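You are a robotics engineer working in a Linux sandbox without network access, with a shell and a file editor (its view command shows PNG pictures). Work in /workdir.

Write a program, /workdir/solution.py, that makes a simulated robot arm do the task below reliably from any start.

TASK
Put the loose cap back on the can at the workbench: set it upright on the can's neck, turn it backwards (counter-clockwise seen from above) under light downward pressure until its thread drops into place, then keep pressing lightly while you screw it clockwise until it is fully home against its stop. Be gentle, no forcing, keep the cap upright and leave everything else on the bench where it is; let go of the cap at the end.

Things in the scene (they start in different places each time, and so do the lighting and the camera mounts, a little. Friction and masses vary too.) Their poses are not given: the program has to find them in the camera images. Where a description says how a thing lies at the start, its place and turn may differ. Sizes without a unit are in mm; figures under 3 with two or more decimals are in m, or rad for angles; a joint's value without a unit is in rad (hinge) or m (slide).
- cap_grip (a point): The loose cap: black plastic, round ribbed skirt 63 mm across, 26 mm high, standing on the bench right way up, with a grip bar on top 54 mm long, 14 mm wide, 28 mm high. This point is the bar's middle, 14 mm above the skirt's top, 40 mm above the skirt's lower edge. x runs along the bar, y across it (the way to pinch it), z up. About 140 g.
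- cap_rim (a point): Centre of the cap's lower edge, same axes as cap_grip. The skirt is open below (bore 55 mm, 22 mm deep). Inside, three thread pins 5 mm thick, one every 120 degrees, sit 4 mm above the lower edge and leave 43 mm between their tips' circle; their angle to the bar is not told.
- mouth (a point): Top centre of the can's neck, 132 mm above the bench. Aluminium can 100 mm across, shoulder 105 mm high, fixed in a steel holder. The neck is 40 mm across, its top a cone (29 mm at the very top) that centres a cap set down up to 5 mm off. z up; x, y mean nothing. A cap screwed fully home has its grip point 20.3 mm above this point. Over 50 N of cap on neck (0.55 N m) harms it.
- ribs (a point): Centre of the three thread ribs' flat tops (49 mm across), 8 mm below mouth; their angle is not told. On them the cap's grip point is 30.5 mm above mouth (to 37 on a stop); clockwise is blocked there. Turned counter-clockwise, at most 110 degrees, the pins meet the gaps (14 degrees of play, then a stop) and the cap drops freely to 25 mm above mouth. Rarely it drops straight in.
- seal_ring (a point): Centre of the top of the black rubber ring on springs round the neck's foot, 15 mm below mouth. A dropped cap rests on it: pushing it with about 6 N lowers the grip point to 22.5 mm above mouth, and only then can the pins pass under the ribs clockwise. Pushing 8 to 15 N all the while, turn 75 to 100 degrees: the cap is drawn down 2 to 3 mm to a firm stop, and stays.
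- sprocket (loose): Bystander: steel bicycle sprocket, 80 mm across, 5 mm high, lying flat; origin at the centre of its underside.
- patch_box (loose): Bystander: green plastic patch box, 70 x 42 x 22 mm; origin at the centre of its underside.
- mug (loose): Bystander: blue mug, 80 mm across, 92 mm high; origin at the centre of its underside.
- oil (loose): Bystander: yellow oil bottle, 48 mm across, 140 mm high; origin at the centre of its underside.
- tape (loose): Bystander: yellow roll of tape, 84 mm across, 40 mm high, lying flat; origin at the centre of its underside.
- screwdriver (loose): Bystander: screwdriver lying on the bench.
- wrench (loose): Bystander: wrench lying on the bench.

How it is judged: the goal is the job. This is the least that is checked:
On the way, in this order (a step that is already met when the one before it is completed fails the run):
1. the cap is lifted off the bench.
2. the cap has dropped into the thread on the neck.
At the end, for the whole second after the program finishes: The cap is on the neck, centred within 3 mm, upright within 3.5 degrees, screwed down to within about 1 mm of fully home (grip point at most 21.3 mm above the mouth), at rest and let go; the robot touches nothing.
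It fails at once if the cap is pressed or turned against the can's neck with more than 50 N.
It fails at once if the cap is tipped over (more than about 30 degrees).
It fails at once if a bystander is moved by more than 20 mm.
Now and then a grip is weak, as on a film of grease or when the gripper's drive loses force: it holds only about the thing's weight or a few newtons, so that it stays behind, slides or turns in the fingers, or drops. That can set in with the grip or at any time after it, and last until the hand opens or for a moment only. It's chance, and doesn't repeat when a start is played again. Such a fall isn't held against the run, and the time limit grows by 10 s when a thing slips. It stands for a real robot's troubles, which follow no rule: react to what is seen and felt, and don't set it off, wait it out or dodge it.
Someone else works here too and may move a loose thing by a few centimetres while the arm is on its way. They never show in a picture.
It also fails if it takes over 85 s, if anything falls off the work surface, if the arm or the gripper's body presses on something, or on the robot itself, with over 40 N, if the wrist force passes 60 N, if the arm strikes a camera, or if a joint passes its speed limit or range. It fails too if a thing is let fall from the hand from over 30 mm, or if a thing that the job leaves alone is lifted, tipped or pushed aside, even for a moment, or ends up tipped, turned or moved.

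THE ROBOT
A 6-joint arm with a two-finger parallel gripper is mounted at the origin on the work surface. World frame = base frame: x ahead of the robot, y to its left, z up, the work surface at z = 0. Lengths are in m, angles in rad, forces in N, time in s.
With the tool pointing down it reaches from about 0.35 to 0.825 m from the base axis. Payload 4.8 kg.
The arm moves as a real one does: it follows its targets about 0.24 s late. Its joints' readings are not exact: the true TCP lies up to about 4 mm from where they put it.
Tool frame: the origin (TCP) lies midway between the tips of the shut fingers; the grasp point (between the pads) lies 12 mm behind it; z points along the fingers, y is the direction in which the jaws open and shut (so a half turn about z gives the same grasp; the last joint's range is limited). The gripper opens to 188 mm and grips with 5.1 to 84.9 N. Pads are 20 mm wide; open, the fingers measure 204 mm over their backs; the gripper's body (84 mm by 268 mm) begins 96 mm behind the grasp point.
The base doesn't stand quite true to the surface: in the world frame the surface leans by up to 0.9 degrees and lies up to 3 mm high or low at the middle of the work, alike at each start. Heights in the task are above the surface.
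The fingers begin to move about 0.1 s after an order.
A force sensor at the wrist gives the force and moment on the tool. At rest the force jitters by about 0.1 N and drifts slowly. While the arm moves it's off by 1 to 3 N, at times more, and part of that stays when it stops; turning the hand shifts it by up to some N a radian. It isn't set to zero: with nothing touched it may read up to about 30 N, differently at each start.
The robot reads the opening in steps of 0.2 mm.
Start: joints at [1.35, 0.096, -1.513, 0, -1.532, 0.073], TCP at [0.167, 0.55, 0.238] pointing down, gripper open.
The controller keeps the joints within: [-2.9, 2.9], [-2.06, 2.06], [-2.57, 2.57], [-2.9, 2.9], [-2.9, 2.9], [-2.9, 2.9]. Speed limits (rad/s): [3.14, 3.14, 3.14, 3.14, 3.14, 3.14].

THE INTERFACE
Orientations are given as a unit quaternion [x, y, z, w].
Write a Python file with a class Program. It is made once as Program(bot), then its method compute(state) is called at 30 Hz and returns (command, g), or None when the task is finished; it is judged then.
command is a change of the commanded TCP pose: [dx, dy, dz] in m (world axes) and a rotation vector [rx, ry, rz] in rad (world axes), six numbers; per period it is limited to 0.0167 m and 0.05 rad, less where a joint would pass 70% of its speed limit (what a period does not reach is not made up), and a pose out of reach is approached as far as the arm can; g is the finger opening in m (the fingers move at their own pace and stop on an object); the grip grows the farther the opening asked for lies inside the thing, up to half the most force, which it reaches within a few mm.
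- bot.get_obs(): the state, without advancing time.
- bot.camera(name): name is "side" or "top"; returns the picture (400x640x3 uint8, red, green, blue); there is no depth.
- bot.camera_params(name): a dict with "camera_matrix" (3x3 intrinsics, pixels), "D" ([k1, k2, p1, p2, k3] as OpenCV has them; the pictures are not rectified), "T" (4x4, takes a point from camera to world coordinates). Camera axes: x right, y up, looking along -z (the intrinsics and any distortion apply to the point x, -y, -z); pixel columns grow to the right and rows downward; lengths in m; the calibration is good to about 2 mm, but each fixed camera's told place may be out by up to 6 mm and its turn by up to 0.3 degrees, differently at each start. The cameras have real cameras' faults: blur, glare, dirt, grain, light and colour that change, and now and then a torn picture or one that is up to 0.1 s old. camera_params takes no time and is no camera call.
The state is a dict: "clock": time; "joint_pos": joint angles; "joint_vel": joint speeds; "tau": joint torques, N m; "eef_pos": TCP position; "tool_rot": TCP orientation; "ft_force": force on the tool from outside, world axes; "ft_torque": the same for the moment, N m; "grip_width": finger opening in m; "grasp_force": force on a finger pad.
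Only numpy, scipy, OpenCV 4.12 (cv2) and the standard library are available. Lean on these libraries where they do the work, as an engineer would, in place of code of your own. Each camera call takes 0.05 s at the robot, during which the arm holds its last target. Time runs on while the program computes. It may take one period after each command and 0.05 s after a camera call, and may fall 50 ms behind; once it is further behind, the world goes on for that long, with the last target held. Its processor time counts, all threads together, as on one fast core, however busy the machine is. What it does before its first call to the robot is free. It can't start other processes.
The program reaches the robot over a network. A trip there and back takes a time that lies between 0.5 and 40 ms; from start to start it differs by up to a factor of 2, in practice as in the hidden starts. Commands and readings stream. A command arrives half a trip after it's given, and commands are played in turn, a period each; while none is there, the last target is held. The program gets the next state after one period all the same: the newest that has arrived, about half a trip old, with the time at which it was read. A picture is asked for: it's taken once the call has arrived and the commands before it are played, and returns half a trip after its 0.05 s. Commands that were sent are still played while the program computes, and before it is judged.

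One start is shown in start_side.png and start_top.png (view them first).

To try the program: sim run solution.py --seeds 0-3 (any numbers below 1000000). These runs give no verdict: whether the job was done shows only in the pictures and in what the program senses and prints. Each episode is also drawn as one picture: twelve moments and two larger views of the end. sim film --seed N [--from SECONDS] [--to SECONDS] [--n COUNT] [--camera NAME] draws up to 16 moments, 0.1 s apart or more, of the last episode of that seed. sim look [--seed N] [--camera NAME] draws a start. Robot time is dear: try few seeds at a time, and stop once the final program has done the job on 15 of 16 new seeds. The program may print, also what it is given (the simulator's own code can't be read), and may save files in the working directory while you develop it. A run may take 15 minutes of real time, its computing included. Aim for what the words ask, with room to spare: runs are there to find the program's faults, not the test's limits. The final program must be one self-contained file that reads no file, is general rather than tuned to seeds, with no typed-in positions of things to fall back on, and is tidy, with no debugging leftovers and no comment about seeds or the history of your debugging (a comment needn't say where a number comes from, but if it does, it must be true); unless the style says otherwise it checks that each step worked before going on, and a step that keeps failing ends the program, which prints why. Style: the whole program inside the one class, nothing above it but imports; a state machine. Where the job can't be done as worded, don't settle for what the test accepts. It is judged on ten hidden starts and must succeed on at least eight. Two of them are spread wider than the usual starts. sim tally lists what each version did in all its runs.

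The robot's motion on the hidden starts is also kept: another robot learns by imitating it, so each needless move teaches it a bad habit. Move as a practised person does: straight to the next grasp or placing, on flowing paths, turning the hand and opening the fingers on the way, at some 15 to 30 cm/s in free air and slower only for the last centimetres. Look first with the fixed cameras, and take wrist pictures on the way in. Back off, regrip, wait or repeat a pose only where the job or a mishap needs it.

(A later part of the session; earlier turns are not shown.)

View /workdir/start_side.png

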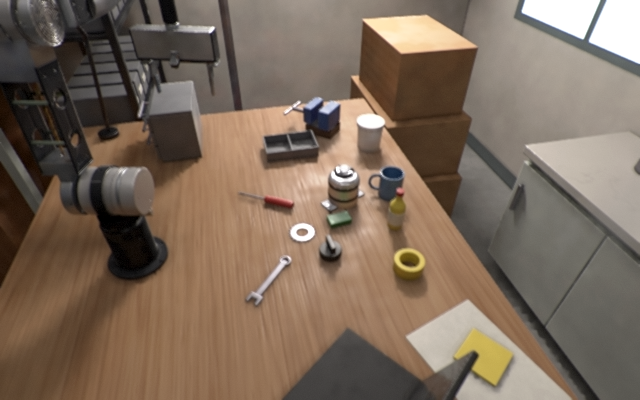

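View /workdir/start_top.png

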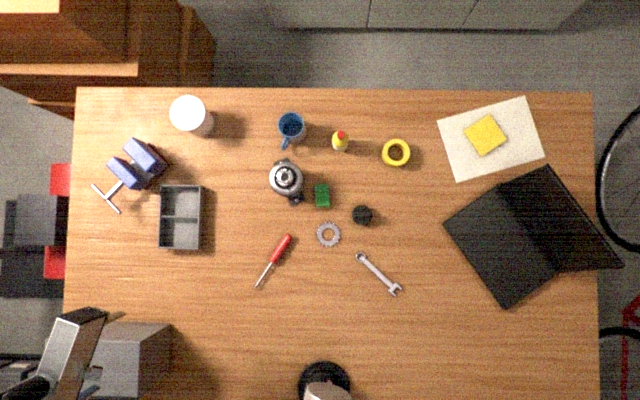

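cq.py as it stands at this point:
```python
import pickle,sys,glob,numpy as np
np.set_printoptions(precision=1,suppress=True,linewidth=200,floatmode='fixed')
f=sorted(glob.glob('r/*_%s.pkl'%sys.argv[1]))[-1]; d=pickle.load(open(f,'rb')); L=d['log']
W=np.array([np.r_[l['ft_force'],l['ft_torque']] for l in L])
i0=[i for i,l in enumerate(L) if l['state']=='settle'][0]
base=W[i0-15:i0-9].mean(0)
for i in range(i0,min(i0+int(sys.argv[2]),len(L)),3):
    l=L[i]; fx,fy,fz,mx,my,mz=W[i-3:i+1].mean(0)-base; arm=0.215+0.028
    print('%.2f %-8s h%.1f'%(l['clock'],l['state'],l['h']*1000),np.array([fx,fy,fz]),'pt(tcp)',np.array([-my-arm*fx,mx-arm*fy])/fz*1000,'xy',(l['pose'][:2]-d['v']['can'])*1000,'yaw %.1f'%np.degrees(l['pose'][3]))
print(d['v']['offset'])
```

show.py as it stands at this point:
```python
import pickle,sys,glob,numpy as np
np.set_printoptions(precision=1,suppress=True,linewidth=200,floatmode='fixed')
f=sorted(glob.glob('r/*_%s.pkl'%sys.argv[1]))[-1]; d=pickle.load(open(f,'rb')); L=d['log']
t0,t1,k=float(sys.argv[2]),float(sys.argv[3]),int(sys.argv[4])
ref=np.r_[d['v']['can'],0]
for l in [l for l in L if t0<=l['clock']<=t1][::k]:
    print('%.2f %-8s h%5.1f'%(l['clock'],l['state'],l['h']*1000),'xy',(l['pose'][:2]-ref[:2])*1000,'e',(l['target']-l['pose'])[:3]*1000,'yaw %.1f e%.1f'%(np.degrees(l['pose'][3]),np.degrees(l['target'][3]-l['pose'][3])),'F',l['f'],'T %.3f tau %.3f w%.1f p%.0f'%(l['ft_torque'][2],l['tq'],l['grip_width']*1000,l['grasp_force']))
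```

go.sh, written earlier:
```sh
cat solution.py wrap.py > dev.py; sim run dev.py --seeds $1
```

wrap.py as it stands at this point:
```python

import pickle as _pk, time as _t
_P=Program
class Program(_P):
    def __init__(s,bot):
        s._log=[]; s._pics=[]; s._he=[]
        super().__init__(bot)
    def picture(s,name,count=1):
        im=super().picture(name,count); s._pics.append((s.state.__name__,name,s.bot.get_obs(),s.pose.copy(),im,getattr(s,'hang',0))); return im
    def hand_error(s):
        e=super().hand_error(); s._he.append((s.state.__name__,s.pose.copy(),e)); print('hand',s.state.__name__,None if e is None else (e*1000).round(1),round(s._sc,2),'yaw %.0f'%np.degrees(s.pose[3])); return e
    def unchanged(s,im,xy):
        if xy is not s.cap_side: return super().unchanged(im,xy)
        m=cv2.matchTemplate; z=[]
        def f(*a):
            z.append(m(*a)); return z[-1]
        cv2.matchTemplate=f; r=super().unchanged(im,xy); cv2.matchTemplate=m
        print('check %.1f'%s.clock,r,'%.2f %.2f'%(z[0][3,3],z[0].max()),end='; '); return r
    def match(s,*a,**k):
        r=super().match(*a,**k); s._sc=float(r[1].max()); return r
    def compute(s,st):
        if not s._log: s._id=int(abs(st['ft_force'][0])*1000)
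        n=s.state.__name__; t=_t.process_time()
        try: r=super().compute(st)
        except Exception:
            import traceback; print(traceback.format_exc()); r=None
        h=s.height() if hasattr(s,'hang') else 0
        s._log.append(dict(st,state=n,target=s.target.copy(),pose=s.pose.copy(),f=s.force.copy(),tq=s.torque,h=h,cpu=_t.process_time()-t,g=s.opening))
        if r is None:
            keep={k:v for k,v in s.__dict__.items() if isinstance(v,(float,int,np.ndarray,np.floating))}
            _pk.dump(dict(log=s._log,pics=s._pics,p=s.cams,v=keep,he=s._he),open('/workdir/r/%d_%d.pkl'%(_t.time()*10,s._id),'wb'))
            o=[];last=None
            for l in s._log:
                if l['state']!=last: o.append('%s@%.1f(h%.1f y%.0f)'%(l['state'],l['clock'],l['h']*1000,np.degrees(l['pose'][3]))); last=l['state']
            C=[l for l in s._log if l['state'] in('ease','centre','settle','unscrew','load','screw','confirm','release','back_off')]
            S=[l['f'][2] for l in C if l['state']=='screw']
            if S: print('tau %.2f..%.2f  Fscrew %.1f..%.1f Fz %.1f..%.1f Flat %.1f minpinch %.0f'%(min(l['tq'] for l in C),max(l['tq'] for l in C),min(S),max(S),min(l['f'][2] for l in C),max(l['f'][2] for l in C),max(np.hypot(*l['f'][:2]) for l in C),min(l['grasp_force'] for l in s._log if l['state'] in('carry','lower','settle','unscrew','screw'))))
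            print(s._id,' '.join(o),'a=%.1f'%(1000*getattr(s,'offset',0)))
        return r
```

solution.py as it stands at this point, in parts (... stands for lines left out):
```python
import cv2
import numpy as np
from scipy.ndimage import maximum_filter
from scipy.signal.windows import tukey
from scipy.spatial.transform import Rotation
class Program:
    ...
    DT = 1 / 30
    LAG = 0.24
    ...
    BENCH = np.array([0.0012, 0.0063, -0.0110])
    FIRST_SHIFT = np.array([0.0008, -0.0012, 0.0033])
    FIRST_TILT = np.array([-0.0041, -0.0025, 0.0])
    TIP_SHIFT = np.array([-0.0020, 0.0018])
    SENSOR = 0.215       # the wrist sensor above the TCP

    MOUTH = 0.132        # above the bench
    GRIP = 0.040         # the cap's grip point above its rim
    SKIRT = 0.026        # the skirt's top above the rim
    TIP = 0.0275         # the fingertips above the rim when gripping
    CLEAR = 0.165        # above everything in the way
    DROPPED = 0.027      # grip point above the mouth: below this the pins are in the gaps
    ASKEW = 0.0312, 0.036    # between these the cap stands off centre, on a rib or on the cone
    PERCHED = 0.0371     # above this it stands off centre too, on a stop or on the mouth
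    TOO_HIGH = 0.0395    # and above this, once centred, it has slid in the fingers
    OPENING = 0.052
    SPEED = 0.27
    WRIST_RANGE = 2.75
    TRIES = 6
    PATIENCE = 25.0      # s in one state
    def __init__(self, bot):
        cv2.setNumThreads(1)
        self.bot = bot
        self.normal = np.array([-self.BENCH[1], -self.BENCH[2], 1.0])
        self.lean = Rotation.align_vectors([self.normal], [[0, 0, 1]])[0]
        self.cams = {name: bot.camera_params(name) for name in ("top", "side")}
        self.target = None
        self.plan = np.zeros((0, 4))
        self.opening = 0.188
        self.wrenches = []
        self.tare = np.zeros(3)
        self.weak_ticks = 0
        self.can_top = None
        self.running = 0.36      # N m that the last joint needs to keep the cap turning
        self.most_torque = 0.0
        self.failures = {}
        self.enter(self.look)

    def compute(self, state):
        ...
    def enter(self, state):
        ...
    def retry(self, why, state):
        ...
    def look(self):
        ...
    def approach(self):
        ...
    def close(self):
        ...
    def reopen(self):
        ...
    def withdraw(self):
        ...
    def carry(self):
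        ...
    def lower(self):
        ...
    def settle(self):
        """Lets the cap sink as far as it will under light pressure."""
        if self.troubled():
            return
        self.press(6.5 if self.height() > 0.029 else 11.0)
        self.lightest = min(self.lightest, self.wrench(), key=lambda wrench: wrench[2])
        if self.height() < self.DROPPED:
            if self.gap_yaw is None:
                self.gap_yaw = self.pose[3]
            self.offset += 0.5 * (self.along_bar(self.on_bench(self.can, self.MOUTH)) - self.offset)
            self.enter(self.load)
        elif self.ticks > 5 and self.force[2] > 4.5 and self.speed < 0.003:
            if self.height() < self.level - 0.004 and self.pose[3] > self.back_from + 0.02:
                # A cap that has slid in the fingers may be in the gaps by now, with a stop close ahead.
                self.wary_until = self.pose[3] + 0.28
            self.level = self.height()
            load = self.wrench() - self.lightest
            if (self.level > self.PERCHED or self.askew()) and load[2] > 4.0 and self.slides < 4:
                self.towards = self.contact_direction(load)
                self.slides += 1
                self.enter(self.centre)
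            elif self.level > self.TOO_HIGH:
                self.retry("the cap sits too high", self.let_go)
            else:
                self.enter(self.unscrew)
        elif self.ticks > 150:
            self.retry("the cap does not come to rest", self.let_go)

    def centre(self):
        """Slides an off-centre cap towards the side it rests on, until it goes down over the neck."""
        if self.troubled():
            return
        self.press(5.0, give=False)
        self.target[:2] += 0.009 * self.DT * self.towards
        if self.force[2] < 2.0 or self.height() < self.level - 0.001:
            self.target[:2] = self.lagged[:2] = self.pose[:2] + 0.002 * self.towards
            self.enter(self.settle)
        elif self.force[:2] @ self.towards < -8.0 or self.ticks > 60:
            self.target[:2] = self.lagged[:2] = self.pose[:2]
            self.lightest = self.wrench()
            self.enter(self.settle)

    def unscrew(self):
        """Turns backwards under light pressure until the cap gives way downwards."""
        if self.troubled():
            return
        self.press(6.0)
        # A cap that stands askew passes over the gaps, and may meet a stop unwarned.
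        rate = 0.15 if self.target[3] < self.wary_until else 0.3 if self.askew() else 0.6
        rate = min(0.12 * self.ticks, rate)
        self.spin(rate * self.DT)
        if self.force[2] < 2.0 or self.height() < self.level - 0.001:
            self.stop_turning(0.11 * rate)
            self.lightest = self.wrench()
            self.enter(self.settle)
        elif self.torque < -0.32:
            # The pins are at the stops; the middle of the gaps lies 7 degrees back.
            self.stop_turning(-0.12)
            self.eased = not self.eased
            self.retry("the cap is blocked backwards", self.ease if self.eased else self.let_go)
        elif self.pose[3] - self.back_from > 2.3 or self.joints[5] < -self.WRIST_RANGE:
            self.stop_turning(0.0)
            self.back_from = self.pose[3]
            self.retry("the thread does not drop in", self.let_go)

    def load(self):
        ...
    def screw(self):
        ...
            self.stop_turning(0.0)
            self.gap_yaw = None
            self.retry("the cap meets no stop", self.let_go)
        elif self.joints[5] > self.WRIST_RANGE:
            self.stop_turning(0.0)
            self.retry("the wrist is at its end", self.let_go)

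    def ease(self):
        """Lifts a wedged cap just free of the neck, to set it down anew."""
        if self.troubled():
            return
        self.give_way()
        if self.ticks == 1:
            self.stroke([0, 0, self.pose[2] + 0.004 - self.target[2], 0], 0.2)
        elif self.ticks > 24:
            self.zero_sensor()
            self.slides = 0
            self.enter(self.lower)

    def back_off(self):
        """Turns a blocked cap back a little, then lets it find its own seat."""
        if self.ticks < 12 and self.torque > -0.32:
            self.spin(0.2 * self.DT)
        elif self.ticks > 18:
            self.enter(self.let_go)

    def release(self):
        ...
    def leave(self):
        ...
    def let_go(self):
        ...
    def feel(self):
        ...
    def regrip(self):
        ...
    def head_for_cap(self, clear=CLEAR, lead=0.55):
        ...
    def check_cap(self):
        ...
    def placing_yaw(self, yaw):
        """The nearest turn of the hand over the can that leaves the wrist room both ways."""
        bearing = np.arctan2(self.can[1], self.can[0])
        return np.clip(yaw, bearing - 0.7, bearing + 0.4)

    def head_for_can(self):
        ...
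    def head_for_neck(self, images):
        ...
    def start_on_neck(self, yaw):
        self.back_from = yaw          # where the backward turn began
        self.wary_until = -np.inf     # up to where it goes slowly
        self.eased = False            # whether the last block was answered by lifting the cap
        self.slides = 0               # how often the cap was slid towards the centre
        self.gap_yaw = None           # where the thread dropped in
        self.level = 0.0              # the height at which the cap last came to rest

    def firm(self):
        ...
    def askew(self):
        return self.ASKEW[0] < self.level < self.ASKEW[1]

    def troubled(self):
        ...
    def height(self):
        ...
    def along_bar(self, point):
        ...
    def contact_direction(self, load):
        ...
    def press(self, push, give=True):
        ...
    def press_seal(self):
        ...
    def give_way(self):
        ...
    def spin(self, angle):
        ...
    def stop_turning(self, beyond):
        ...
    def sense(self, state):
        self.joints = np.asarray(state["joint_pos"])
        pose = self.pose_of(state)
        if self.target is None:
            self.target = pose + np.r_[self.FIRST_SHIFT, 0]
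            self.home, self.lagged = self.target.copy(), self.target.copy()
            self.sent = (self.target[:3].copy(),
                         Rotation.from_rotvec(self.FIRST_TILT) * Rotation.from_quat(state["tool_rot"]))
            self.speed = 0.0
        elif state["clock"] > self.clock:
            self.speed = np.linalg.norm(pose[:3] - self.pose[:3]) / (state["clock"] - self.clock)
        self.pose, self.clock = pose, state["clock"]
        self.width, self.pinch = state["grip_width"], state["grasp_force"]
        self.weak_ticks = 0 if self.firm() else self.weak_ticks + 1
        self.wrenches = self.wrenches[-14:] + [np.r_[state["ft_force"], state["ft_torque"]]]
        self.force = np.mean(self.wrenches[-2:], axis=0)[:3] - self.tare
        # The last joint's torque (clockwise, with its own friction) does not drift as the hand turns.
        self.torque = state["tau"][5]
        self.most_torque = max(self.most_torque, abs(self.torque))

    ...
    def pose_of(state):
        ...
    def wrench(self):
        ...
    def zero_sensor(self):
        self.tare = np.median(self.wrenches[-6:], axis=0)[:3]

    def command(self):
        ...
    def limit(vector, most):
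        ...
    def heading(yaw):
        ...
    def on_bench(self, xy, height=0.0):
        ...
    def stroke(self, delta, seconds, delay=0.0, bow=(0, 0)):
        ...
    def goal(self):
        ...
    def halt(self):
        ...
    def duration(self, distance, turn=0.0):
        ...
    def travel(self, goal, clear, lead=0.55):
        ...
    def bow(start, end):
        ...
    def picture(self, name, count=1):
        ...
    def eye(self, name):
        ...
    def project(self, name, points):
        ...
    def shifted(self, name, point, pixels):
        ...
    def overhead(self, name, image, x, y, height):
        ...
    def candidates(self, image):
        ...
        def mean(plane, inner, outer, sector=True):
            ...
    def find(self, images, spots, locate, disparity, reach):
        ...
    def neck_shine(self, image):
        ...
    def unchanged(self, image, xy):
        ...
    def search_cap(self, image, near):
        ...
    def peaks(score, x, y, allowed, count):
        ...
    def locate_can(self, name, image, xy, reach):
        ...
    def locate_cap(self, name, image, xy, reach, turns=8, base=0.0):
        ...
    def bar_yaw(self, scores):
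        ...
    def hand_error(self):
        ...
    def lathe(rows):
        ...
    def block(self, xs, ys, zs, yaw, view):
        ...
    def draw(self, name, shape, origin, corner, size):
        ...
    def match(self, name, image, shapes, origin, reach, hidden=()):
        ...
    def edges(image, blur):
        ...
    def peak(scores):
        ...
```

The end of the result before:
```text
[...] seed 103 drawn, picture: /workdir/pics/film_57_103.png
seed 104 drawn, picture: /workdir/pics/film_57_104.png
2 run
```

```bash
cd /workdir && python3 cq.py 3232 270; python3 show.py 3232 10 18.4 3
```

```bash
cd /workdir && sim film --seed 104 --from 9.5 --to 34 --n 12 --camera side
```

```text
10.09 settle   h35.5 [ 0.1 -0.4  3.5] pt(tcp) [13.4  3.3] xy [-7.2  3.8] yaw -16.7
10.19 settle   h35.2 [ 0.5 -0.8  6.1] pt(tcp) [-1.6 -6.9] xy [-7.0  3.8] yaw -16.7
10.29 centre   h35.1 [ 1.0 -1.0  7.3] pt(tcp) [ -3.6 -13.1] xy [-6.9  3.7] yaw -16.6
10.39 centre   h35.0 [ 1.6 -1.0  7.1] pt(tcp) [ -5.8 -14.4] xy [-6.7  3.8] yaw -16.2
10.49 centre   h34.6 [ 3.1 -0.7  6.3] pt(tcp) [-10.8 -13.6] xy [-6.4  3.9] yaw -16.2
10.59 centre   h34.4 [3.7 0.1 8.3] pt(tcp) [ -1.5 -13.0] xy [-6.4  3.8] yaw -16.2
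10.69 settle   h33.8 [ 4.4  0.8 10.7] pt(tcp) [-3.6 -8.3] xy [-6.1  3.6] yaw -16.1
10.79 settle   h33.1 [5.6 1.2 9.6] pt(tcp) [4.6 3.4] xy [-6.0  3.6] yaw -16.0
10.89 centre   h32.8 [6.6 1.3 5.4] pt(tcp) [28.3 24.1] xy [-6.0  3.6] yaw -16.0
10.99 centre   h32.7 [7.3 1.1 3.8] pt(tcp) [36.6 55.6] xy [-6.0  3.6] yaw -16.0
11.09 centre   h32.6 [5.6 0.6 6.2] pt(tcp) [22.4 26.2] xy [-5.9  3.6] yaw -16.0
11.19 centre   h32.5 [ 2.9 -0.7  8.1] pt(tcp) [ 8.5 16.5] xy [-5.7  3.7] yaw -16.0
11.29 centre   h32.4 [ 1.8 -1.2  8.8] pt(tcp) [ 3.3 13.2] xy [-5.6  3.7] yaw -16.0
11.39 centre   h32.4 [ 0.7 -1.7  9.1] pt(tcp) [ 5.3 14.6] xy [-5.5  3.8] yaw -16.0
11.49 centre   h32.3 [ 0.5 -1.7  8.9] pt(tcp) [ 5.5 11.5] xy [-5.5  3.8] yaw -16.0
11.59 centre   h32.3 [ 0.4 -1.6  8.5] pt(tcp) [ 6.7 10.4] xy [-5.4  3.9] yaw -16.0
11.69 centre   h32.3 [ 0.4 -1.4  8.4] pt(tcp) [7.3 4.7] xy [-5.3  3.9] yaw -16.0
11.79 centre   h32.2 [ 0.3 -1.4  8.2] pt(tcp) [8.7 5.2] xy [-5.2  4.0] yaw -16.0
11.89 centre   h32.1 [ 0.1 -1.4  8.0] pt(tcp) [6.3 0.1] xy [-5.1  4.1] yaw -16.0
11.99 centre   h32.0 [-0.6 -1.8  8.1] pt(tcp) [ 1.4 -7.7] xy [-4.8  4.3] yaw -16.0
12.09 centre   h31.9 [-1.9 -2.9  8.5] pt(tcp) [4.1 5.6] xy [-4.7  4.3] yaw -16.0
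12.19 settle   h31.9 [-2.5 -3.4  9.0] pt(tcp) [-12.0   6.4] xy [-4.4  4.5] yaw -16.0
12.29 settle   h31.9 [-2.1 -3.1  8.6] pt(tcp) [-13.3   4.8] xy [-4.3  4.6] yaw -15.9
12.39 centre   h31.9 [-0.3 -2.1  9.7] pt(tcp) [-10.1   9.5] xy [-4.3  4.6] yaw -15.9
12.49 centre   h31.9 [ 0.8 -1.3 10.3] pt(tcp) [-5.0  7.7] xy [-4.4  4.6] yaw -15.9
12.59 centre   h31.9 [ 0.9 -1.2 10.0] pt(tcp) [-7.1  4.5] xy [-4.4  4.6] yaw -15.9
12.69 centre   h31.9 [ 0.9 -1.1  9.3] pt(tcp) [-7.7 -0.6] xy [-4.4  4.6] yaw -15.9
12.79 centre   h32.0 [ 0.8 -1.0  8.9] pt(tcp) [-5.2 -3.5] xy [-4.5  4.6] yaw -15.9
12.89 centre   h32.0 [ 1.5 -0.8  8.2] pt(tcp) [-9.7 -4.9] xy [-4.5  4.6] yaw -15.9
12.99 centre   h32.0 [ 2.8 -0.7  7.3] pt(tcp) [-8.9  1.0] xy [-4.6  4.6] yaw -15.9
13.09 centre   h32.1 [ 3.8 -0.6  6.6] pt(tcp) [-4.2  8.2] xy [-4.7  4.6] yaw -15.9
13.19 centre   h32.2 [ 5.7 -1.1  5.2] pt(tcp) [ 6.1 12.3] xy [-4.9  4.6] yaw -16.0
13.29 centre   h32.2 [ 7.7 -1.5  3.5] pt(tcp) [22.0 11.0] xy [-5.0  4.7] yaw -16.1
13.39 settle   h32.2 [ 8.6 -1.6  3.1] pt(tcp) [37.3 15.2] xy [-5.1  4.7] yaw -16.1
13.49 settle   h32.2 [ 8.5 -1.6  3.2] pt(tcp) [49.4 15.1] xy [-5.0  4.7] yaw -16.0
13.59 settle   h32.2 [ 7.7 -0.6  2.7] pt(tcp) [50.0 16.4] xy [-5.0  4.6] yaw -16.0
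13.69 settle   h32.2 [ 4.3 -0.2  3.7] pt(tcp) [16.5  8.6] xy [-4.7  4.6] yaw -15.9
13.79 unscrew  h32.1 [ 2.1 -0.9  4.9] pt(tcp) [ 1.2 -4.6] xy [-4.6  4.6] yaw -16.0
13.89 unscrew  h32.1 [ 1.4 -1.2  5.0] pt(tcp) [ -6.5 -14.9] xy [-4.5  4.6] yaw -16.1
13.99 unscrew  h32.0 [ 1.0 -1.4  4.6] pt(tcp) [-11.2 -27.6] xy [-4.5  4.5] yaw -15.6
14.09 unscrew  h31.9 [ 1.0 -1.5  4.3] pt(tcp) [-4.8 -5.4] xy [-4.3  4.7] yaw -14.5
14.19 unscrew  h31.9 [1.0 0.1 4.0] pt(tcp) [-7.4 -0.8] xy [-4.2  4.8] yaw -13.1
14.29 unscrew  h31.9 [0.1 1.2 4.1] pt(tcp) [  8.7 -15.6] xy [-4.3  4.7] yaw -11.8
14.39 unscrew  h31.9 [-0.1  1.4  4.2] pt(tcp) [ 1.1 -3.2] xy [-4.0  4.6] yaw -10.1
14.49 ease     h31.9 [-0.1  1.5  4.3] pt(tcp) [-42.2   7.7] xy [-3.9  4.5] yaw -8.7
14.59 ease     h31.9 [-0.4  1.3  4.5] pt(tcp) [-29.6   4.2] xy [-3.9  4.4] yaw -9.6
14.69 ease     h31.9 [-0.6  1.1  4.5] pt(tcp) [  0.6 -10.3] xy [-4.3  4.5] yaw -12.1
14.79 ease     h32.0 [-0.7  0.7  1.0] pt(tcp) [115.6 -32.4] xy [-4.4  4.6] yaw -14.1
14.89 ease     h32.1 [-0.1  0.2 -2.2] pt(tcp) [ -4.5 -24.3] xy [-4.3  4.5] yaw -15.3
14.99 ease     h32.3 [-0.1  0.1 -5.7] pt(tcp) [ -9.6 -10.8] xy [-4.3  4.5] yaw -15.9
15.09 ease     h33.6 [-0.3  0.5 -5.8] pt(tcp) [-10.6  -9.6] xy [-4.3  4.9] yaw -16.7
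15.19 ease     h35.9 [-0.5  0.6  0.8] pt(tcp) [-23.0  42.6] xy [-4.4  5.6] yaw -16.7
15.29 lower    h36.0 [-0.2  0.6  1.1] pt(tcp) [-17.6 -61.2] xy [-4.4  5.5] yaw -16.7
15.39 lower    h36.0 [-0.4  0.9  1.0] pt(tcp) [-23.9  15.6] xy [-4.3  5.4] yaw -16.7
15.49 lower    h36.0 [-0.4  0.9  1.0] pt(tcp) [-39.0 -34.0] xy [-4.3  5.4] yaw -16.7
15.59 lower    h35.9 [-0.6  0.8  1.2] pt(tcp) [-55.7  -7.4] xy [-4.1  5.5] yaw -16.7
15.69 lower    h35.8 [-2.2  1.6  1.7] pt(tcp) [-47.3 -22.9] xy [-3.4  5.8] yaw -16.8
15.79 settle   h35.2 [-3.7  2.1  4.4] pt(tcp) [-30.0   4.6] xy [-3.2  5.7] yaw -16.8
15.89 settle   h34.7 [-4.5  2.6  7.5] pt(tcp) [-25.0  -4.1] xy [-3.1  5.6] yaw -16.8
15.99 centre   h34.6 [-4.6  3.1  7.3] pt(tcp) [-19.4 -13.7] xy [-3.1  5.6] yaw -16.8
16.09 centre   h34.6 [-4.5  3.0  6.9] pt(tcp) [-18.0 -11.9] xy [-3.1  5.6] yaw -16.8
16.19 centre   h34.6 [-4.0  3.2  8.3] pt(tcp) [-15.0  -7.2] xy [-3.1  5.6] yaw -16.8
16.29 centre   h34.3 [-3.4  3.5 11.0] pt(tcp) [-13.0  -4.1] xy [-3.1  5.5] yaw -16.7
16.39 centre   h34.2 [-2.6  3.5 10.9] pt(tcp) [-4.1 -0.2] xy [-3.2  5.4] yaw -16.7
16.49 centre   h34.2 [-1.7  3.8  9.8] pt(tcp) [-6.1 -4.7] xy [-3.2  5.3] yaw -16.7
16.59 centre   h34.2 [-1.6  3.6  9.2] pt(tcp) [-7.8 -3.5] xy [-3.2  5.3] yaw -16.7
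16.69 centre   h34.2 [-1.5  3.6  8.8] pt(tcp) [-11.5  -5.3] xy [-3.3  5.3] yaw -16.7
16.79 centre   h34.2 [-1.1  3.9  8.4] pt(tcp) [-14.0 -10.7] xy [-3.4  5.3] yaw -16.7
16.89 centre   h34.2 [0.4 4.3 7.6] pt(tcp) [-11.6  -4.2] xy [-3.5  5.2] yaw -16.7
16.99 centre   h34.2 [2.1 5.0 6.8] pt(tcp) [-9.8 -2.5] xy [-3.6  5.1] yaw -16.7
17.09 centre   h34.3 [3.7 5.7 5.8] pt(tcp) [-9.1 -4.1] xy [-3.7  5.0] yaw -16.7
17.19 centre   h34.3 [4.9 6.2 5.2] pt(tcp) [-1.4 -4.9] xy [-4.0  4.9] yaw -16.7
17.29 centre   h34.4 [5.7 6.4 5.0] pt(tcp) [ 1.0 -6.3] xy [-4.5  4.5] yaw -16.7
17.39 centre   h34.5 [5.5 5.7 5.7] pt(tcp) [ 1.8 -4.7] xy [-5.4  3.9] yaw -16.8
17.49 centre   h34.6 [4.4 4.8 7.0] pt(tcp) [-0.3 -9.0] xy [-6.5  3.2] yaw -16.9
17.59 centre   h34.5 [4.3 4.7 7.0] pt(tcp) [-1.2  7.1] xy [-7.4  2.9] yaw -17.5
17.69 centre   h34.4 [4.2 5.7 6.7] pt(tcp) [ 9.6 17.8] xy [-7.9  2.7] yaw -17.6
17.79 centre   h34.5 [5.0 6.4 6.1] pt(tcp) [17.5 27.1] xy [-8.2  2.6] yaw -17.6
17.89 settle   h34.6 [5.9 7.0 5.5] pt(tcp) [29.1 34.1] xy [-8.4  2.6] yaw -17.6
17.99 settle   h35.0 [5.5 7.0 5.9] pt(tcp) [29.7 35.5] xy [-8.5  2.6] yaw -17.6
18.09 settle   h34.9 [0.7 4.0 6.0] pt(tcp) [ 9.2 40.4] xy [-7.7  2.9] yaw -17.5
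18.19 settle   h34.4 [-1.3  2.9  6.3] pt(tcp) [-2.0  3.0] xy [-7.2  3.0] yaw -17.4
18.29 unscrew  h34.3 [-1.4  2.5  7.5] pt(tcp) [-3.4  3.3] xy [-6.9  3.1] yaw -17.3
18.39 unscrew  h34.2 [-1.3  2.5  7.8] pt(tcp) [-7.2  3.7] xy [-6.9  3.1] yaw -17.3
18.49 unscrew  h34.2 [-1.3  2.3  8.0] pt(tcp) [-6.0  9.8] xy [-6.8  3.1] yaw -17.2
18.59 unscrew  h33.3 [-0.7  1.6  5.4] pt(tcp) [-21.7  32.1] xy [-5.8  3.7] yaw -15.7
18.69 settle   h32.7 [-0.1  1.9  2.6] pt(tcp) [-63.6  18.5] xy [-5.3  3.9] yaw -14.5
18.79 settle   h32.4 [1.2 2.6 2.9] pt(tcp) [-0.6 34.6] xy [-5.2  4.0] yaw -14.0
18.89 settle   h32.2 [2.3 3.5 4.3] pt(tcp) [18.3 15.9] xy [-5.3  3.9] yaw -13.9
18.99 unscrew  h32.1 [3.2 4.0 5.7] pt(tcp) [13.5 19.0] xy [-5.4  3.8] yaw -13.8
0.0033884764159210373
10.03 lower    h 35.8 xy [-7.5  3.8] e [-0.4 -0.1 -3.6] yaw -16.7 e-0.0 F [ 0.1 -0.5  2.5] T 0.254 tau 0.111 w13.7 p42
10.12 settle   h 35.4 xy [-7.2  3.8] e [-0.7 -0.1 -2.0] yaw -16.7 e-0.0 F [ 0.4 -0.8  5.5] T 0.229 tau -0.045 w13.7 p42
10.22 settle   h 35.1 xy [-6.9  3.7] e [-1.0 -0.0 -1.7] yaw -16.7 e-0.0 F [ 1.1 -1.3  7.0] T 0.252 tau -0.170 w13.7 p42
10.32 centre   h 35.1 xy [-6.8  3.7] e [-1.5 -0.4 -1.6] yaw -16.5 e-0.2 F [ 1.3 -1.2  7.5] T 0.264 tau -0.155 w13.7 p42
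10.43 centre   h 34.9 xy [-6.5  3.9] e [-2.4 -1.2 -1.4] yaw -16.2 e-0.5 F [ 2.9 -1.2  6.2] T 0.342 tau -0.076 w13.7 p42
10.53 centre   h 34.5 xy [-6.4  3.9] e [-3.2 -1.8 -1.1] yaw -16.2 e-0.5 F [ 3.8 -0.4  7.2] T 0.336 tau 0.219 w13.7 p42
10.62 centre   h 34.3 xy [-6.3  3.8] e [-3.9 -2.4 -0.5] yaw -16.2 e-0.5 F [ 4.2  0.3 10.2] T 0.412 tau 0.168 w13.7 p42
10.72 settle   h 33.5 xy [-6.1  3.6] e [-1.2 -1.2  0.6] yaw -16.1 e-0.6 F [ 5.5  1.1 10.9] T 0.651 tau 0.161 w13.7 p43
10.82 settle   h 33.0 xy [-6.0  3.5] e [-0.7 -1.0  1.0] yaw -16.0 e-0.7 F [6.5 1.1 6.5] T 0.773 tau 0.243 w13.7 p43
10.93 centre   h 32.8 xy [-6.0  3.6] e [-0.1 -0.6  0.9] yaw -16.0 e-0.7 F [7.4 1.0 3.7] T 0.791 tau 0.250 w13.7 p43
11.03 centre   h 32.7 xy [-6.0  3.6] e [0.5 0.1 0.8] yaw -16.0 e-0.7 F [6.9 0.9 5.3] T 0.774 tau 0.249 w13.7 p43
11.12 centre   h 32.6 xy [-5.8  3.7] e [0.9 0.7 0.9] yaw -16.0 e-0.8 F [ 3.6 -0.8  7.8] T 0.766 tau 0.281 w13.7 p43
11.22 centre   h 32.5 xy [-5.7  3.7] e [1.4 1.3 1.2] yaw -16.0 e-0.8 F [ 2.2 -1.2  8.4] T 0.774 tau 0.315 w13.7 p43
11.32 centre   h 32.4 xy [-5.6  3.8] e [1.9 2.0 1.5] yaw -16.0 e-0.8 F [ 1.1 -1.9  9.2] T 0.785 tau 0.384 w13.7 p43
11.43 centre   h 32.3 xy [-5.5  3.8] e [2.4 2.6 1.7] yaw -16.0 e-0.8 F [ 0.6 -1.9  8.9] T 0.783 tau 0.478 w13.7 p43
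11.53 centre   h 32.3 xy [-5.5  3.8] e [2.9 3.3 1.8] yaw -16.0 e-0.8 F [ 0.5 -1.8  8.7] T 0.787 tau 0.561 w13.7 p43
11.62 centre   h 32.3 xy [-5.4  3.9] e [3.4 3.9 1.8] yaw -16.0 e-0.8 F [ 0.5 -1.7  8.4] T 0.801 tau 0.648 w13.7 p43
11.72 centre   h 32.2 xy [-5.3  3.9] e [3.9 4.5 1.9] yaw -16.0 e-0.8 F [ 0.5 -1.5  8.2] T 0.798 tau 0.751 w13.7 p43
11.82 centre   h 32.2 xy [-5.2  4.0] e [4.4 5.2 1.9] yaw -16.0 e-0.8 F [ 0.5 -1.5  8.0] T 0.797 tau 0.842 w13.7 p43
11.93 centre   h 32.1 xy [-5.0  4.2] e [4.7 5.7 2.1] yaw -16.0 e-0.7 F [-0.0 -1.8  8.0] T 0.797 tau 0.809 w13.7 p43
12.03 centre   h 31.9 xy [-4.8  4.3] e [5.1 6.3 2.2] yaw -16.0 e-0.7 F [-1.4 -2.8  8.3] T 0.831 tau 0.863 w13.7 p43
12.12 centre   h 31.9 xy [-4.6  4.4] e [1.3 1.5 2.4] yaw -16.0 e-0.8 F [-2.1 -3.5  8.8] T 0.833 tau 0.870 w13.7 p43
12.22 settle   h 31.9 xy [-4.4  4.6] e [0.8 1.0 2.4] yaw -15.9 e-0.8 F [-2.3 -3.5  8.7] T 0.854 tau 0.840 w13.7 p43
12.32 settle   h 31.9 xy [-4.3  4.6] e [0.7 0.7 2.4] yaw -15.9 e-0.8 F [-1.0 -2.8  9.0] T 0.866 tau 0.621 w13.7 p43
12.43 centre   h 31.9 xy [-4.3  4.6] e [-0.1  1.1  2.9] yaw -15.9 e-0.8 F [ 1.0 -1.6 10.3] T 0.880 tau 0.439 w13.7 p43
12.53 centre   h 31.9 xy [-4.4  4.6] e [-0.9  1.5  3.2] yaw -15.9 e-0.8 F [ 1.0 -1.5 10.2] T 0.875 tau 0.378 w13.7 p43
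12.62 centre   h 31.9 xy [-4.4  4.6] e [-1.6  1.9  3.3] yaw -15.9 e-0.8 F [ 1.1 -1.3  9.5] T 0.873 tau 0.435 w13.7 p43
12.72 centre   h 31.9 xy [-4.5  4.6] e [-2.4  2.3  3.4] yaw -15.9 e-0.8 F [ 1.0 -1.2  9.0] T 0.849 tau 0.561 w13.7 p43
12.82 centre   h 32.0 xy [-4.5  4.6] e [-3.2  2.7  3.3] yaw -15.9 e-0.8 F [ 1.2 -1.0  8.6] T 0.862 tau 0.740 w13.7 p43
12.93 centre   h 32.0 xy [-4.6  4.6] e [-3.9  3.1  3.3] yaw -15.9 e-0.8 F [ 2.5 -1.0  7.6] T 0.855 tau 0.856 w13.7 p43
13.03 centre   h 32.0 xy [-4.7  4.6] e [-4.6  3.5  3.3] yaw -15.9 e-0.8 F [ 3.6 -0.7  6.7] T 0.858 tau 0.842 w13.7 p43
13.12 centre   h 32.1 xy [-4.8  4.6] e [-5.4  3.8  3.2] yaw -16.0 e-0.8 F [ 5.2 -1.0  6.0] T 0.890 tau 0.881 w13.7 p43
13.22 centre   h 32.2 xy [-4.9  4.6] e [-6.0  4.2  2.9] yaw -16.0 e-0.7 F [ 7.3 -1.7  3.9] T 0.909 tau 0.893 w13.7 p43
13.32 settle   h 32.2 xy [-5.0  4.7] e [ 0.3 -0.1  2.3] yaw -16.1 e-0.7 F [ 8.8 -1.8  2.9] T 0.934 tau 0.890 w13.7 p43
13.43 settle   h 32.2 xy [-5.1  4.7] e [ 1.1 -0.2  1.7] yaw -16.1 e-0.6 F [ 8.6 -1.8  3.1] T 0.911 tau 0.596 w13.7 p43
13.53 settle   h 32.2 xy [-5.0  4.6] e [ 1.9 -0.3  1.3] yaw -16.0 e-0.7 F [ 8.6 -1.4  3.1] T 0.888 tau 0.323 w13.7 p43
13.62 settle   h 32.2 xy [-4.9  4.6] e [ 2.2 -0.3  0.8] yaw -15.9 e-0.8 F [ 5.7 -0.1  2.6] T 0.829 tau 0.299 w13.7 p43
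13.72 unscrew  h 32.1 xy [-4.7  4.6] e [ 2.0 -0.3  0.8] yaw -16.0 e-0.5 F [ 2.5 -1.0  4.8] T 0.856 tau 0.452 w13.7 p43
13.82 unscrew  h 32.1 xy [-4.6  4.6] e [ 1.8 -0.6  0.9] yaw -16.1 e1.2 F [ 1.7 -1.4  5.0] T 0.901 tau 0.635 w13.7 p43
13.93 unscrew  h 32.0 xy [-4.5  4.6] e [ 1.6 -0.8  0.8] yaw -16.0 e2.8 F [ 1.3 -1.6  4.7] T 0.805 tau 0.308 w13.7 p43
14.03 unscrew  h 32.0 xy [-4.4  4.6] e [ 1.5 -1.1  0.7] yaw -15.3 e3.8 F [ 1.3 -1.8  4.4] T 0.550 tau 0.097 w13.7 p43
14.12 unscrew  h 31.9 xy [-4.2  4.8] e [ 1.3 -1.6  0.5] yaw -14.1 e4.3 F [ 1.2 -0.8  4.1] T 0.322 tau -0.083 w13.7 p42
14.22 unscrew  h 31.9 xy [-4.3  4.8] e [ 1.3 -1.8  0.2] yaw -12.6 e4.6 F [0.6 1.0 3.8] T 0.234 tau -0.157 w13.7 p42
14.32 unscrew  h 31.9 xy [-4.2  4.6] e [ 1.1 -1.8 -0.0] yaw -11.2 e4.9 F [-0.2  1.0  4.1] T 0.215 tau -0.173 w13.7 p42
14.43 ease     h 31.9 xy [-3.9  4.6] e [ 1.2 -0.4  0.1] yaw -9.6 e-7.4 F [0.5 1.2 4.0] T -0.156 tau -0.628 w13.7 p43
14.53 ease     h 31.9 xy [-3.8  4.5] e [ 1.0 -0.4  3.1] yaw -8.7 e-8.3 F [-0.5  1.3  4.1] T -0.307 tau -0.389 w13.7 p43
14.62 ease     h 31.9 xy [-3.9  4.4] e [ 1.1 -0.2  4.0] yaw -10.5 e-6.5 F [0.2 0.7 5.1] T 0.252 tau 0.154 w13.7 p42
14.72 ease     h 32.0 xy [-4.5  4.5] e [ 1.6 -0.3  3.9] yaw -12.9 e-4.1 F [-1.3  1.0  2.2] T 0.258 tau 0.170 w13.7 p42
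14.82 ease     h 32.0 xy [-4.3  4.5] e [ 1.5 -0.3  3.9] yaw -14.5 e-2.5 F [ 0.1 -0.0 -1.2] T 0.582 tau 0.539 w13.7 p43
14.93 ease     h 32.2 xy [-4.3  4.5] e [ 1.5 -0.3  3.7] yaw -15.5 e-1.5 F [ 0.1 -0.2 -4.6] T 0.814 tau 0.815 w13.7 p43
15.03 ease     h 32.4 xy [-4.3  4.5] e [ 1.5 -0.3  3.5] yaw -16.1 e-0.9 F [ 0.1 -0.1 -7.7] T 0.891 tau 0.916 w13.7 p43
15.12 ease     h 35.1 xy [-4.3  5.2] e [ 1.5 -1.0  0.8] yaw -16.7 e-0.3 F [-0.5  0.8  0.1] T 0.264 tau 0.152 w13.7 p42
15.22 ease     h 36.0 xy [-4.4  5.6] e [ 1.6 -1.4 -0.1] yaw -16.7 e-0.3 F [-0.0 -0.0  1.1] T 0.252 tau 0.145 w13.7 p42
15.32 lower    h 35.9 xy [-4.3  5.4] e [ 1.5 -1.2 -1.1] yaw -16.7 e-0.3 F [-0.2  0.8 -0.1] T 0.256 tau 0.156 w13.7 p42
15.43 lower    h 36.0 xy [-4.3  5.5] e [ 1.5 -1.3 -2.3] yaw -16.7 e-0.3 F [-0.1  0.3 -0.1] T 0.270 tau 0.164 w13.7 p42
15.53 lower    h 36.0 xy [-4.3  5.4] e [ 1.5 -1.3 -3.4] yaw -16.7 e-0.3 F [-0.1  0.6 -0.1] T 0.268 tau 0.166 w13.7 p42
15.62 lower    h 35.9 xy [-3.9  5.6] e [ 1.1 -1.5 -4.4] yaw -16.8 e-0.2 F [-1.4  0.9  0.3] T 0.284 tau 0.171 w13.7 p42
15.72 lower    h 35.7 xy [-3.3  5.7] e [ 0.5 -1.6 -5.3] yaw -16.8 e-0.2 F [-3.1  1.8  1.9] T 0.286 tau 0.193 w13.7 p42
15.82 settle   h 35.0 xy [-3.1  5.6] e [ 0.1 -1.4 -1.7] yaw -16.8 e-0.2 F [-4.1  2.0  5.9] T 0.371 tau 0.207 w13.7 p42
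15.93 settle   h 34.6 xy [-3.1  5.6] e [-0.4 -1.1 -1.4] yaw -16.8 e-0.2 F [-4.3  2.7  6.6] T 0.409 tau 0.228 w13.7 p42
16.02 centre   h 34.6 xy [-3.1  5.6] e [-1.1 -1.2 -1.4] yaw -16.8 e-0.2 F [-4.3  2.8  5.7] T 0.413 tau 0.286 w13.7 p42
16.12 centre   h 34.6 xy [-3.1  5.6] e [-1.9 -1.5 -1.4] yaw -16.8 e-0.2 F [-4.1  2.8  6.2] T 0.421 tau 0.350 w13.7 p42
16.23 centre   h 34.5 xy [-3.1  5.5] e [-2.7 -1.8 -1.1] yaw -16.8 e-0.2 F [-3.3  3.2  9.1] T 0.452 tau 0.410 w13.7 p42
16.32 centre   h 34.2 xy [-3.1  5.5] e [-3.6 -2.0 -0.3] yaw -16.7 e-0.3 F [-2.7  3.1 10.2] T 0.581 tau 0.463 w13.7 p43
16.43 centre   h 34.2 xy [-3.2  5.4] e [-4.3 -2.3 -0.2] yaw -16.7 e-0.3 F [-1.6  3.5  9.0] T 0.606 tau 0.504 w13.7 p43
16.52 centre   h 34.2 xy [-3.2  5.4] e [-5.1 -2.6 -0.2] yaw -16.7 e-0.3 F [-1.6  3.4  8.1] T 0.627 tau 0.547 w13.7 p43
16.62 centre   h 34.2 xy [-3.3  5.3] e [-5.9 -2.9 -0.2] yaw -16.7 e-0.3 F [-1.3  3.3  7.7] T 0.621 tau 0.575 w13.7 p43
16.73 centre   h 34.2 xy [-3.3  5.3] e [-6.7 -3.2 -0.2] yaw -16.7 e-0.3 F [-1.1  3.5  7.5] T 0.643 tau 0.606 w13.7 p43
16.82 centre   h 34.2 xy [-3.4  5.3] e [-7.5 -3.5 -0.3] yaw -16.7 e-0.3 F [0.1 3.7 6.7] T 0.654 tau 0.642 w13.7 p43
16.93 centre   h 34.2 xy [-3.5  5.2] e [-8.2 -3.7 -0.3] yaw -16.7 e-0.3 F [1.7 4.4 5.9] T 0.675 tau 0.608 w13.7 p43
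17.02 centre   h 34.3 xy [-3.6  5.1] e [-8.9 -4.0 -0.3] yaw -16.7 e-0.3 F [3.5 5.2 5.1] T 0.690 tau 0.626 w13.7 p43
17.12 centre   h 34.3 xy [-3.8  5.0] e [-9.6 -4.2 -0.5] yaw -16.7 e-0.3 F [4.7 5.7 4.1] T 0.695 tau 0.650 w13.7 p43
17.23 centre   h 34.3 xy [-4.1  4.8] e [-10.2  -4.3  -0.7] yaw -16.7 e-0.3 F [6.0 6.1 3.8] T 0.706 tau 0.638 w13.7 p43
17.32 centre   h 34.4 xy [-4.7  4.4] e [-10.4  -4.2  -1.0] yaw -16.7 e-0.2 F [6.0 5.7 4.2] T 0.691 tau 0.628 w13.7 p43
17.43 centre   h 34.6 xy [-5.8  3.6] e [-10.1  -3.8  -1.1] yaw -16.8 e-0.2 F [5.0 4.8 5.5] T 0.597 tau 0.529 w13.7 p43
17.52 centre   h 34.6 xy [-6.8  3.1] e [-9.9 -3.6 -1.1] yaw -16.9 e-0.1 F [4.7 4.5 5.9] T 0.448 tau 0.343 w13.7 p42
17.62 centre   h 34.4 xy [-7.6  2.9] e [-9.9 -3.7 -1.0] yaw -17.6 e0.6 F [4.1 4.8 5.8] T 0.103 tau -0.014 w13.7 p42
17.73 centre   h 34.4 xy [-8.0  2.7] e [-10.4  -3.9  -1.0] yaw -17.6 e0.6 F [4.8 5.9 5.2] T 0.103 tau -0.026 w13.7 p43
17.82 centre   h 34.6 xy [-8.3  2.6] e [-11.0  -4.1  -1.2] yaw -17.6 e0.6 F [5.8 6.4 4.5] T 0.129 tau 0.019 w13.7 p43
17.93 settle   h 34.7 xy [-8.5  2.5] e [ 0.5  0.4 -1.7] yaw -17.6 e0.6 F [6.8 7.0 4.1] T 0.125 tau -0.002 w13.7 p43
18.02 settle   h 35.1 xy [-8.4  2.6] e [ 0.7  0.9 -2.2] yaw -17.6 e0.6 F [2.3 4.8 5.3] T 0.250 tau -0.138 w13.7 p42
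18.12 settle   h 34.6 xy [-7.4  3.0] e [-0.4  0.6 -1.9] yaw -17.5 e0.6 F [-0.8  2.6  4.2] T 0.271 tau -0.170 w13.7 p42
18.23 settle   h 34.4 xy [-7.1  3.0] e [-0.9  0.6 -1.7] yaw -17.3 e0.3 F [-1.3  2.2  6.2] T 0.269 tau -0.137 w13.7 p42
18.32 unscrew  h 34.2 xy [-6.9  3.1] e [-1.1  0.5 -1.6] yaw -17.3 e1.0 F [-1.0  2.2  6.5] T 0.251 tau -0.125 w13.7 p42
```

```text
picture: /workdir/pics/part_2_104.png
```

```bash
cd /workdir && python3 - <<'E'
s=open('solution.py').read()
def rep(a,b):
    global s
    assert s.count(a)==1,(s.count(a),a)
    s=s.replace(a,b)
a=s.index("    DROPPED = 0.027"); b=s.index("    OPENING = ")
s=s[:a]+"""    # What the cap rests on, told by its grip point's height above the mouth. Up to this height:
    DROPPED = 0.027      # the pins are in the gaps
    ON_RIBS = 0.0312     # the pins stand on the ribs
    ASKEW = 0.033        # off centre, the rim stands on a rib
    WEDGED = 0.036       # a pin hangs on the edge of a stop
    ON_STOPS = 0.0371    # the pins stand on the stops
    PERCHED = 0.0395     # off centre, the rim stands on a stop; higher still, the cap has slid in the fingers
"""+s[b:]
rep("self.tare = np.zeros(3)","self.tare = np.zeros(6)")
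rep("""        self.force = np.mean(self.wrenches[-2:], axis=0)[:3] - self.tare
""","""        felt = np.mean(self.wrenches[-2:], axis=0) - self.tare
        self.force, self.twist = felt[:3], felt[5]
""")
rep("np.median(self.wrenches[-6:], axis=0)[:3]","np.median(self.wrenches[-6:], axis=0)")
rep("""            self.enter(self.load)
        elif self.ticks > 5""","""            self.enter(self.load)
        elif self.height() > self.ON_RIBS and abs(self.twist) > 0.25:
            self.unwedge("the cap wedges against a stop")
        elif self.ticks > 5""")
rep("""            if (self.level > self.PERCHED or self.askew()) and load[2] > 4.0 and self.slides < 4:
""","""            if self.ASKEW < self.level < self.WEDGED:
                self.unwedge("the cap wedges against a stop")
            elif (self.level > self.ON_STOPS or self.askew()) and load[2] > 4.0 and self.slides < 3:
""")
rep("self.level > self.TOO_HIGH","self.level > self.PERCHED")
rep("""        elif self.force[:2] @ self.towards < -8.0 or self.ticks > 60:
""","""        elif self.force[:2] @ self.towards < -6.0 or abs(self.twist) > 0.25 or self.ticks > 60:
""")
rep("rate = 0.15 if self.target[3] < self.wary_until else 0.3 if self.askew() else 0.6","rate = 0.15 if self.target[3] < self.wary_until or self.askew() else 0.6")
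rep("""            # The pins are at the stops; the middle of the gaps lies 7 degrees back.
            self.stop_turning(-0.12)
            self.eased = not self.eased
            self.retry("the cap is blocked backwards", self.ease if self.eased else self.let_go)
""","""            self.unwedge("the cap is blocked backwards")
""")
a=s.index("    def ease(self):"); b=s.index("    def back_off(self):")
s=s[:a]+'''    def ease(self):
        """Lifts a wedged cap off the stops and turns it clockwise, to set it down clear of them."""
        if self.troubled():
            return
        if self.ticks == 1:
            self.target[:3] = self.lagged[:3] = self.pose[:3]
            self.stroke([0, 0, 0.012, 0], 0.25)
            self.back_from, self.slides = self.pose[3] - 0.5, 0
        elif self.pose[3] < self.back_from + 0.015:
            self.zero_sensor()
            self.enter(self.lower)
        elif not len(self.plan) and self.pose[2] > self.target[2] - 0.004:
            self.spin(max(self.back_from - self.target[3], -self.DT))

'''+s[b:]
rep("""        return self.ASKEW[0] < self.level < self.ASKEW[1]
""",'''        return self.ON_RIBS < self.level < self.ASKEW

    def unwedge(self, why):
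        """Takes the twist off a wedged cap, which is then set down anew or, every other time, let go."""
        self.stop_turning(np.clip(0.2 * self.twist, -0.05, 0.05))
        self.wary_until = self.pose[3] + 0.1
        self.eased = not self.eased
        self.retry(why, self.ease if self.eased else self.let_go)
''')
rep("# whether the last block was answered by lifting the cap","# whether the cap was lifted when it last wedged")
rep("bearing - 0.7, bearing + 0.4","bearing - 0.6, bearing + 0.45")
open('solution.py','w').write(s)

w=open('wrap.py').read()
w=w.replace("tq=s.torque,","tq=s.torque,tw=s.twist,")
w=w.replace("            print(s._id,","            N=[l['tw'] for l in C if l['state'] not in('screw','release')]\n            if N: print('twist before screw %.2f..%.2f'%(min(N),max(N)))\n            print(s._id,")
open('wrap.py','w').write(w)
E
sh go.sh 103-104
```

```text
seed 103: ran (39.46 s, 0.25 s of it while the program computed)
  peaks (forces smoothed over 0.04 s; joint_speed as a share of its limit): {'wrist_N': 13.51, 'joint_speed': 0.31}; upsets: ['cap was moved 18 mm at 2.5 s']
  printed:
    check 3.2 False 0.31 0.93; 3.2 s: the cap has moved by 19 mm.
    hand close [-3.2 12.6] 0.8 yaw -51
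    5.5 s: the cap slipped out of the fingers; trying again.
    check 6.5 True 0.97 0.97; hand close [-3.  12.3] 0.82 yaw -51
    hand carry [-2.4 11.5] 0.71 yaw -46
    12.1 s: the cap wedges against a stop; trying again.
    19.9 s: the cap wedges against a stop; trying again.
    23.3 s: the cap is blocked backwards; trying again.
    28.4 s: the cap stops short of home; trying again.
    36.8 s: at the stop after 89 degrees, 18.7 mm above the mouth.
    The cap is screwed home. Most torque in the last joint: 0.90 N m.
    tau -0.90..0.63  Fscrew 7.4..13.0 Fz -3.7..15.5 Flat 5.2 minpinch 0
    twist before screw -0.62..0.36
    3883 look@0.0(h0.0 y73) approach@0.6(h0.0 y73) close@4.7(h0.0 y-51) carry@5.0(h-94.6 y-50) reopen@5.6(h-51.1 y-51) approach@6.5(h-17.5 y-51) close@7.8(h-92.5 y-51) carry@8.2(h-94.6 y-51) lower@10.1(h62.1 y-46) settle@11.4(h37.3 y-46) unscrew@11.6(h37.0 y-46) settle@12.1(h34.1 y-41) ease@12.2(h33.5 y-39) lower@13.7(h47.3 y-67) settle@14.7(h37.5 y-68) unscrew@14.9(h37.1 y-68) settle@18.2(h34.8 y-41) centre@19.5(h31.7 y-41) settle@19.9(h31.4 y-40) let_go@20.0(h31.4 y-40) feel@21.1(h33.8 y-43) regrip@22.5(h26.8 y-43) settle@22.8(h28.2 y-43) unscrew@23.0(h28.2 y-43) ease@23.4(h28.2 y-42) lower@24.9(h42.2 y-71) settle@26.2(h28.6 y-71) unscrew@26.4(h28.0 y-71) settle@27.2(h26.8 y-66) load@27.2(h26.7 y-66) screw@27.3(h26.6 y-66) back_off@28.4(h24.2 y-71) let_go@29.0(h23.1 y-66) feel@30.1(h27.0 y-66) regrip@31.1(h22.7 y-66) settle@31.4(h22.2 y-66) load@31.4(h22.2 y-66) screw@32.4(h20.5 y-66) release@36.9(h18.7 y-156) leave@37.4(h22.3 y-156) a=9.9
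seed 104: ran (24.46 s, 0.17 s of it while the program computed)
  peaks (forces smoothed over 0.04 s; joint_speed as a share of its limit): {'wrist_N': 13.42, 'joint_speed': 0.25}
  printed:
    check 4.2 True 0.99 0.99; hand close [-6.   4.3] 0.63 yaw -25
    hand carry [-6.5  0.7] 0.43 yaw -11
    21.8 s: at the stop after 91 degrees, 18.6 mm above the mouth.
    The cap is screwed home. Most torque in the last joint: 0.61 N m.
    tau -0.30..0.61  Fscrew 7.5..14.7 Fz -0.3..14.7 Flat 2.8 minpinch 42
    twist before screw -0.37..0.03
    3232 look@0.0(h0.0 y73) approach@0.5(h0.0 y73) close@5.1(h0.0 y-25) carry@5.5(h-87.0 y-25) lower@8.6(h63.0 y-11) settle@10.1(h36.2 y-11) unscrew@10.2(h36.0 y-11) settle@10.7(h34.2 y-6) unscrew@11.5(h30.1 y-2) settle@15.8(h28.5 y85) load@16.4(h26.9 y87) screw@17.1(h21.1 y87) release@21.8(h18.7 y-4) leave@22.4(h18.9 y-4) a=7.5
seed 103 drawn, picture: /workdir/pics/film_59_103.png
seed 104 drawn, picture: /workdir/pics/film_59_104.png
2 run
```

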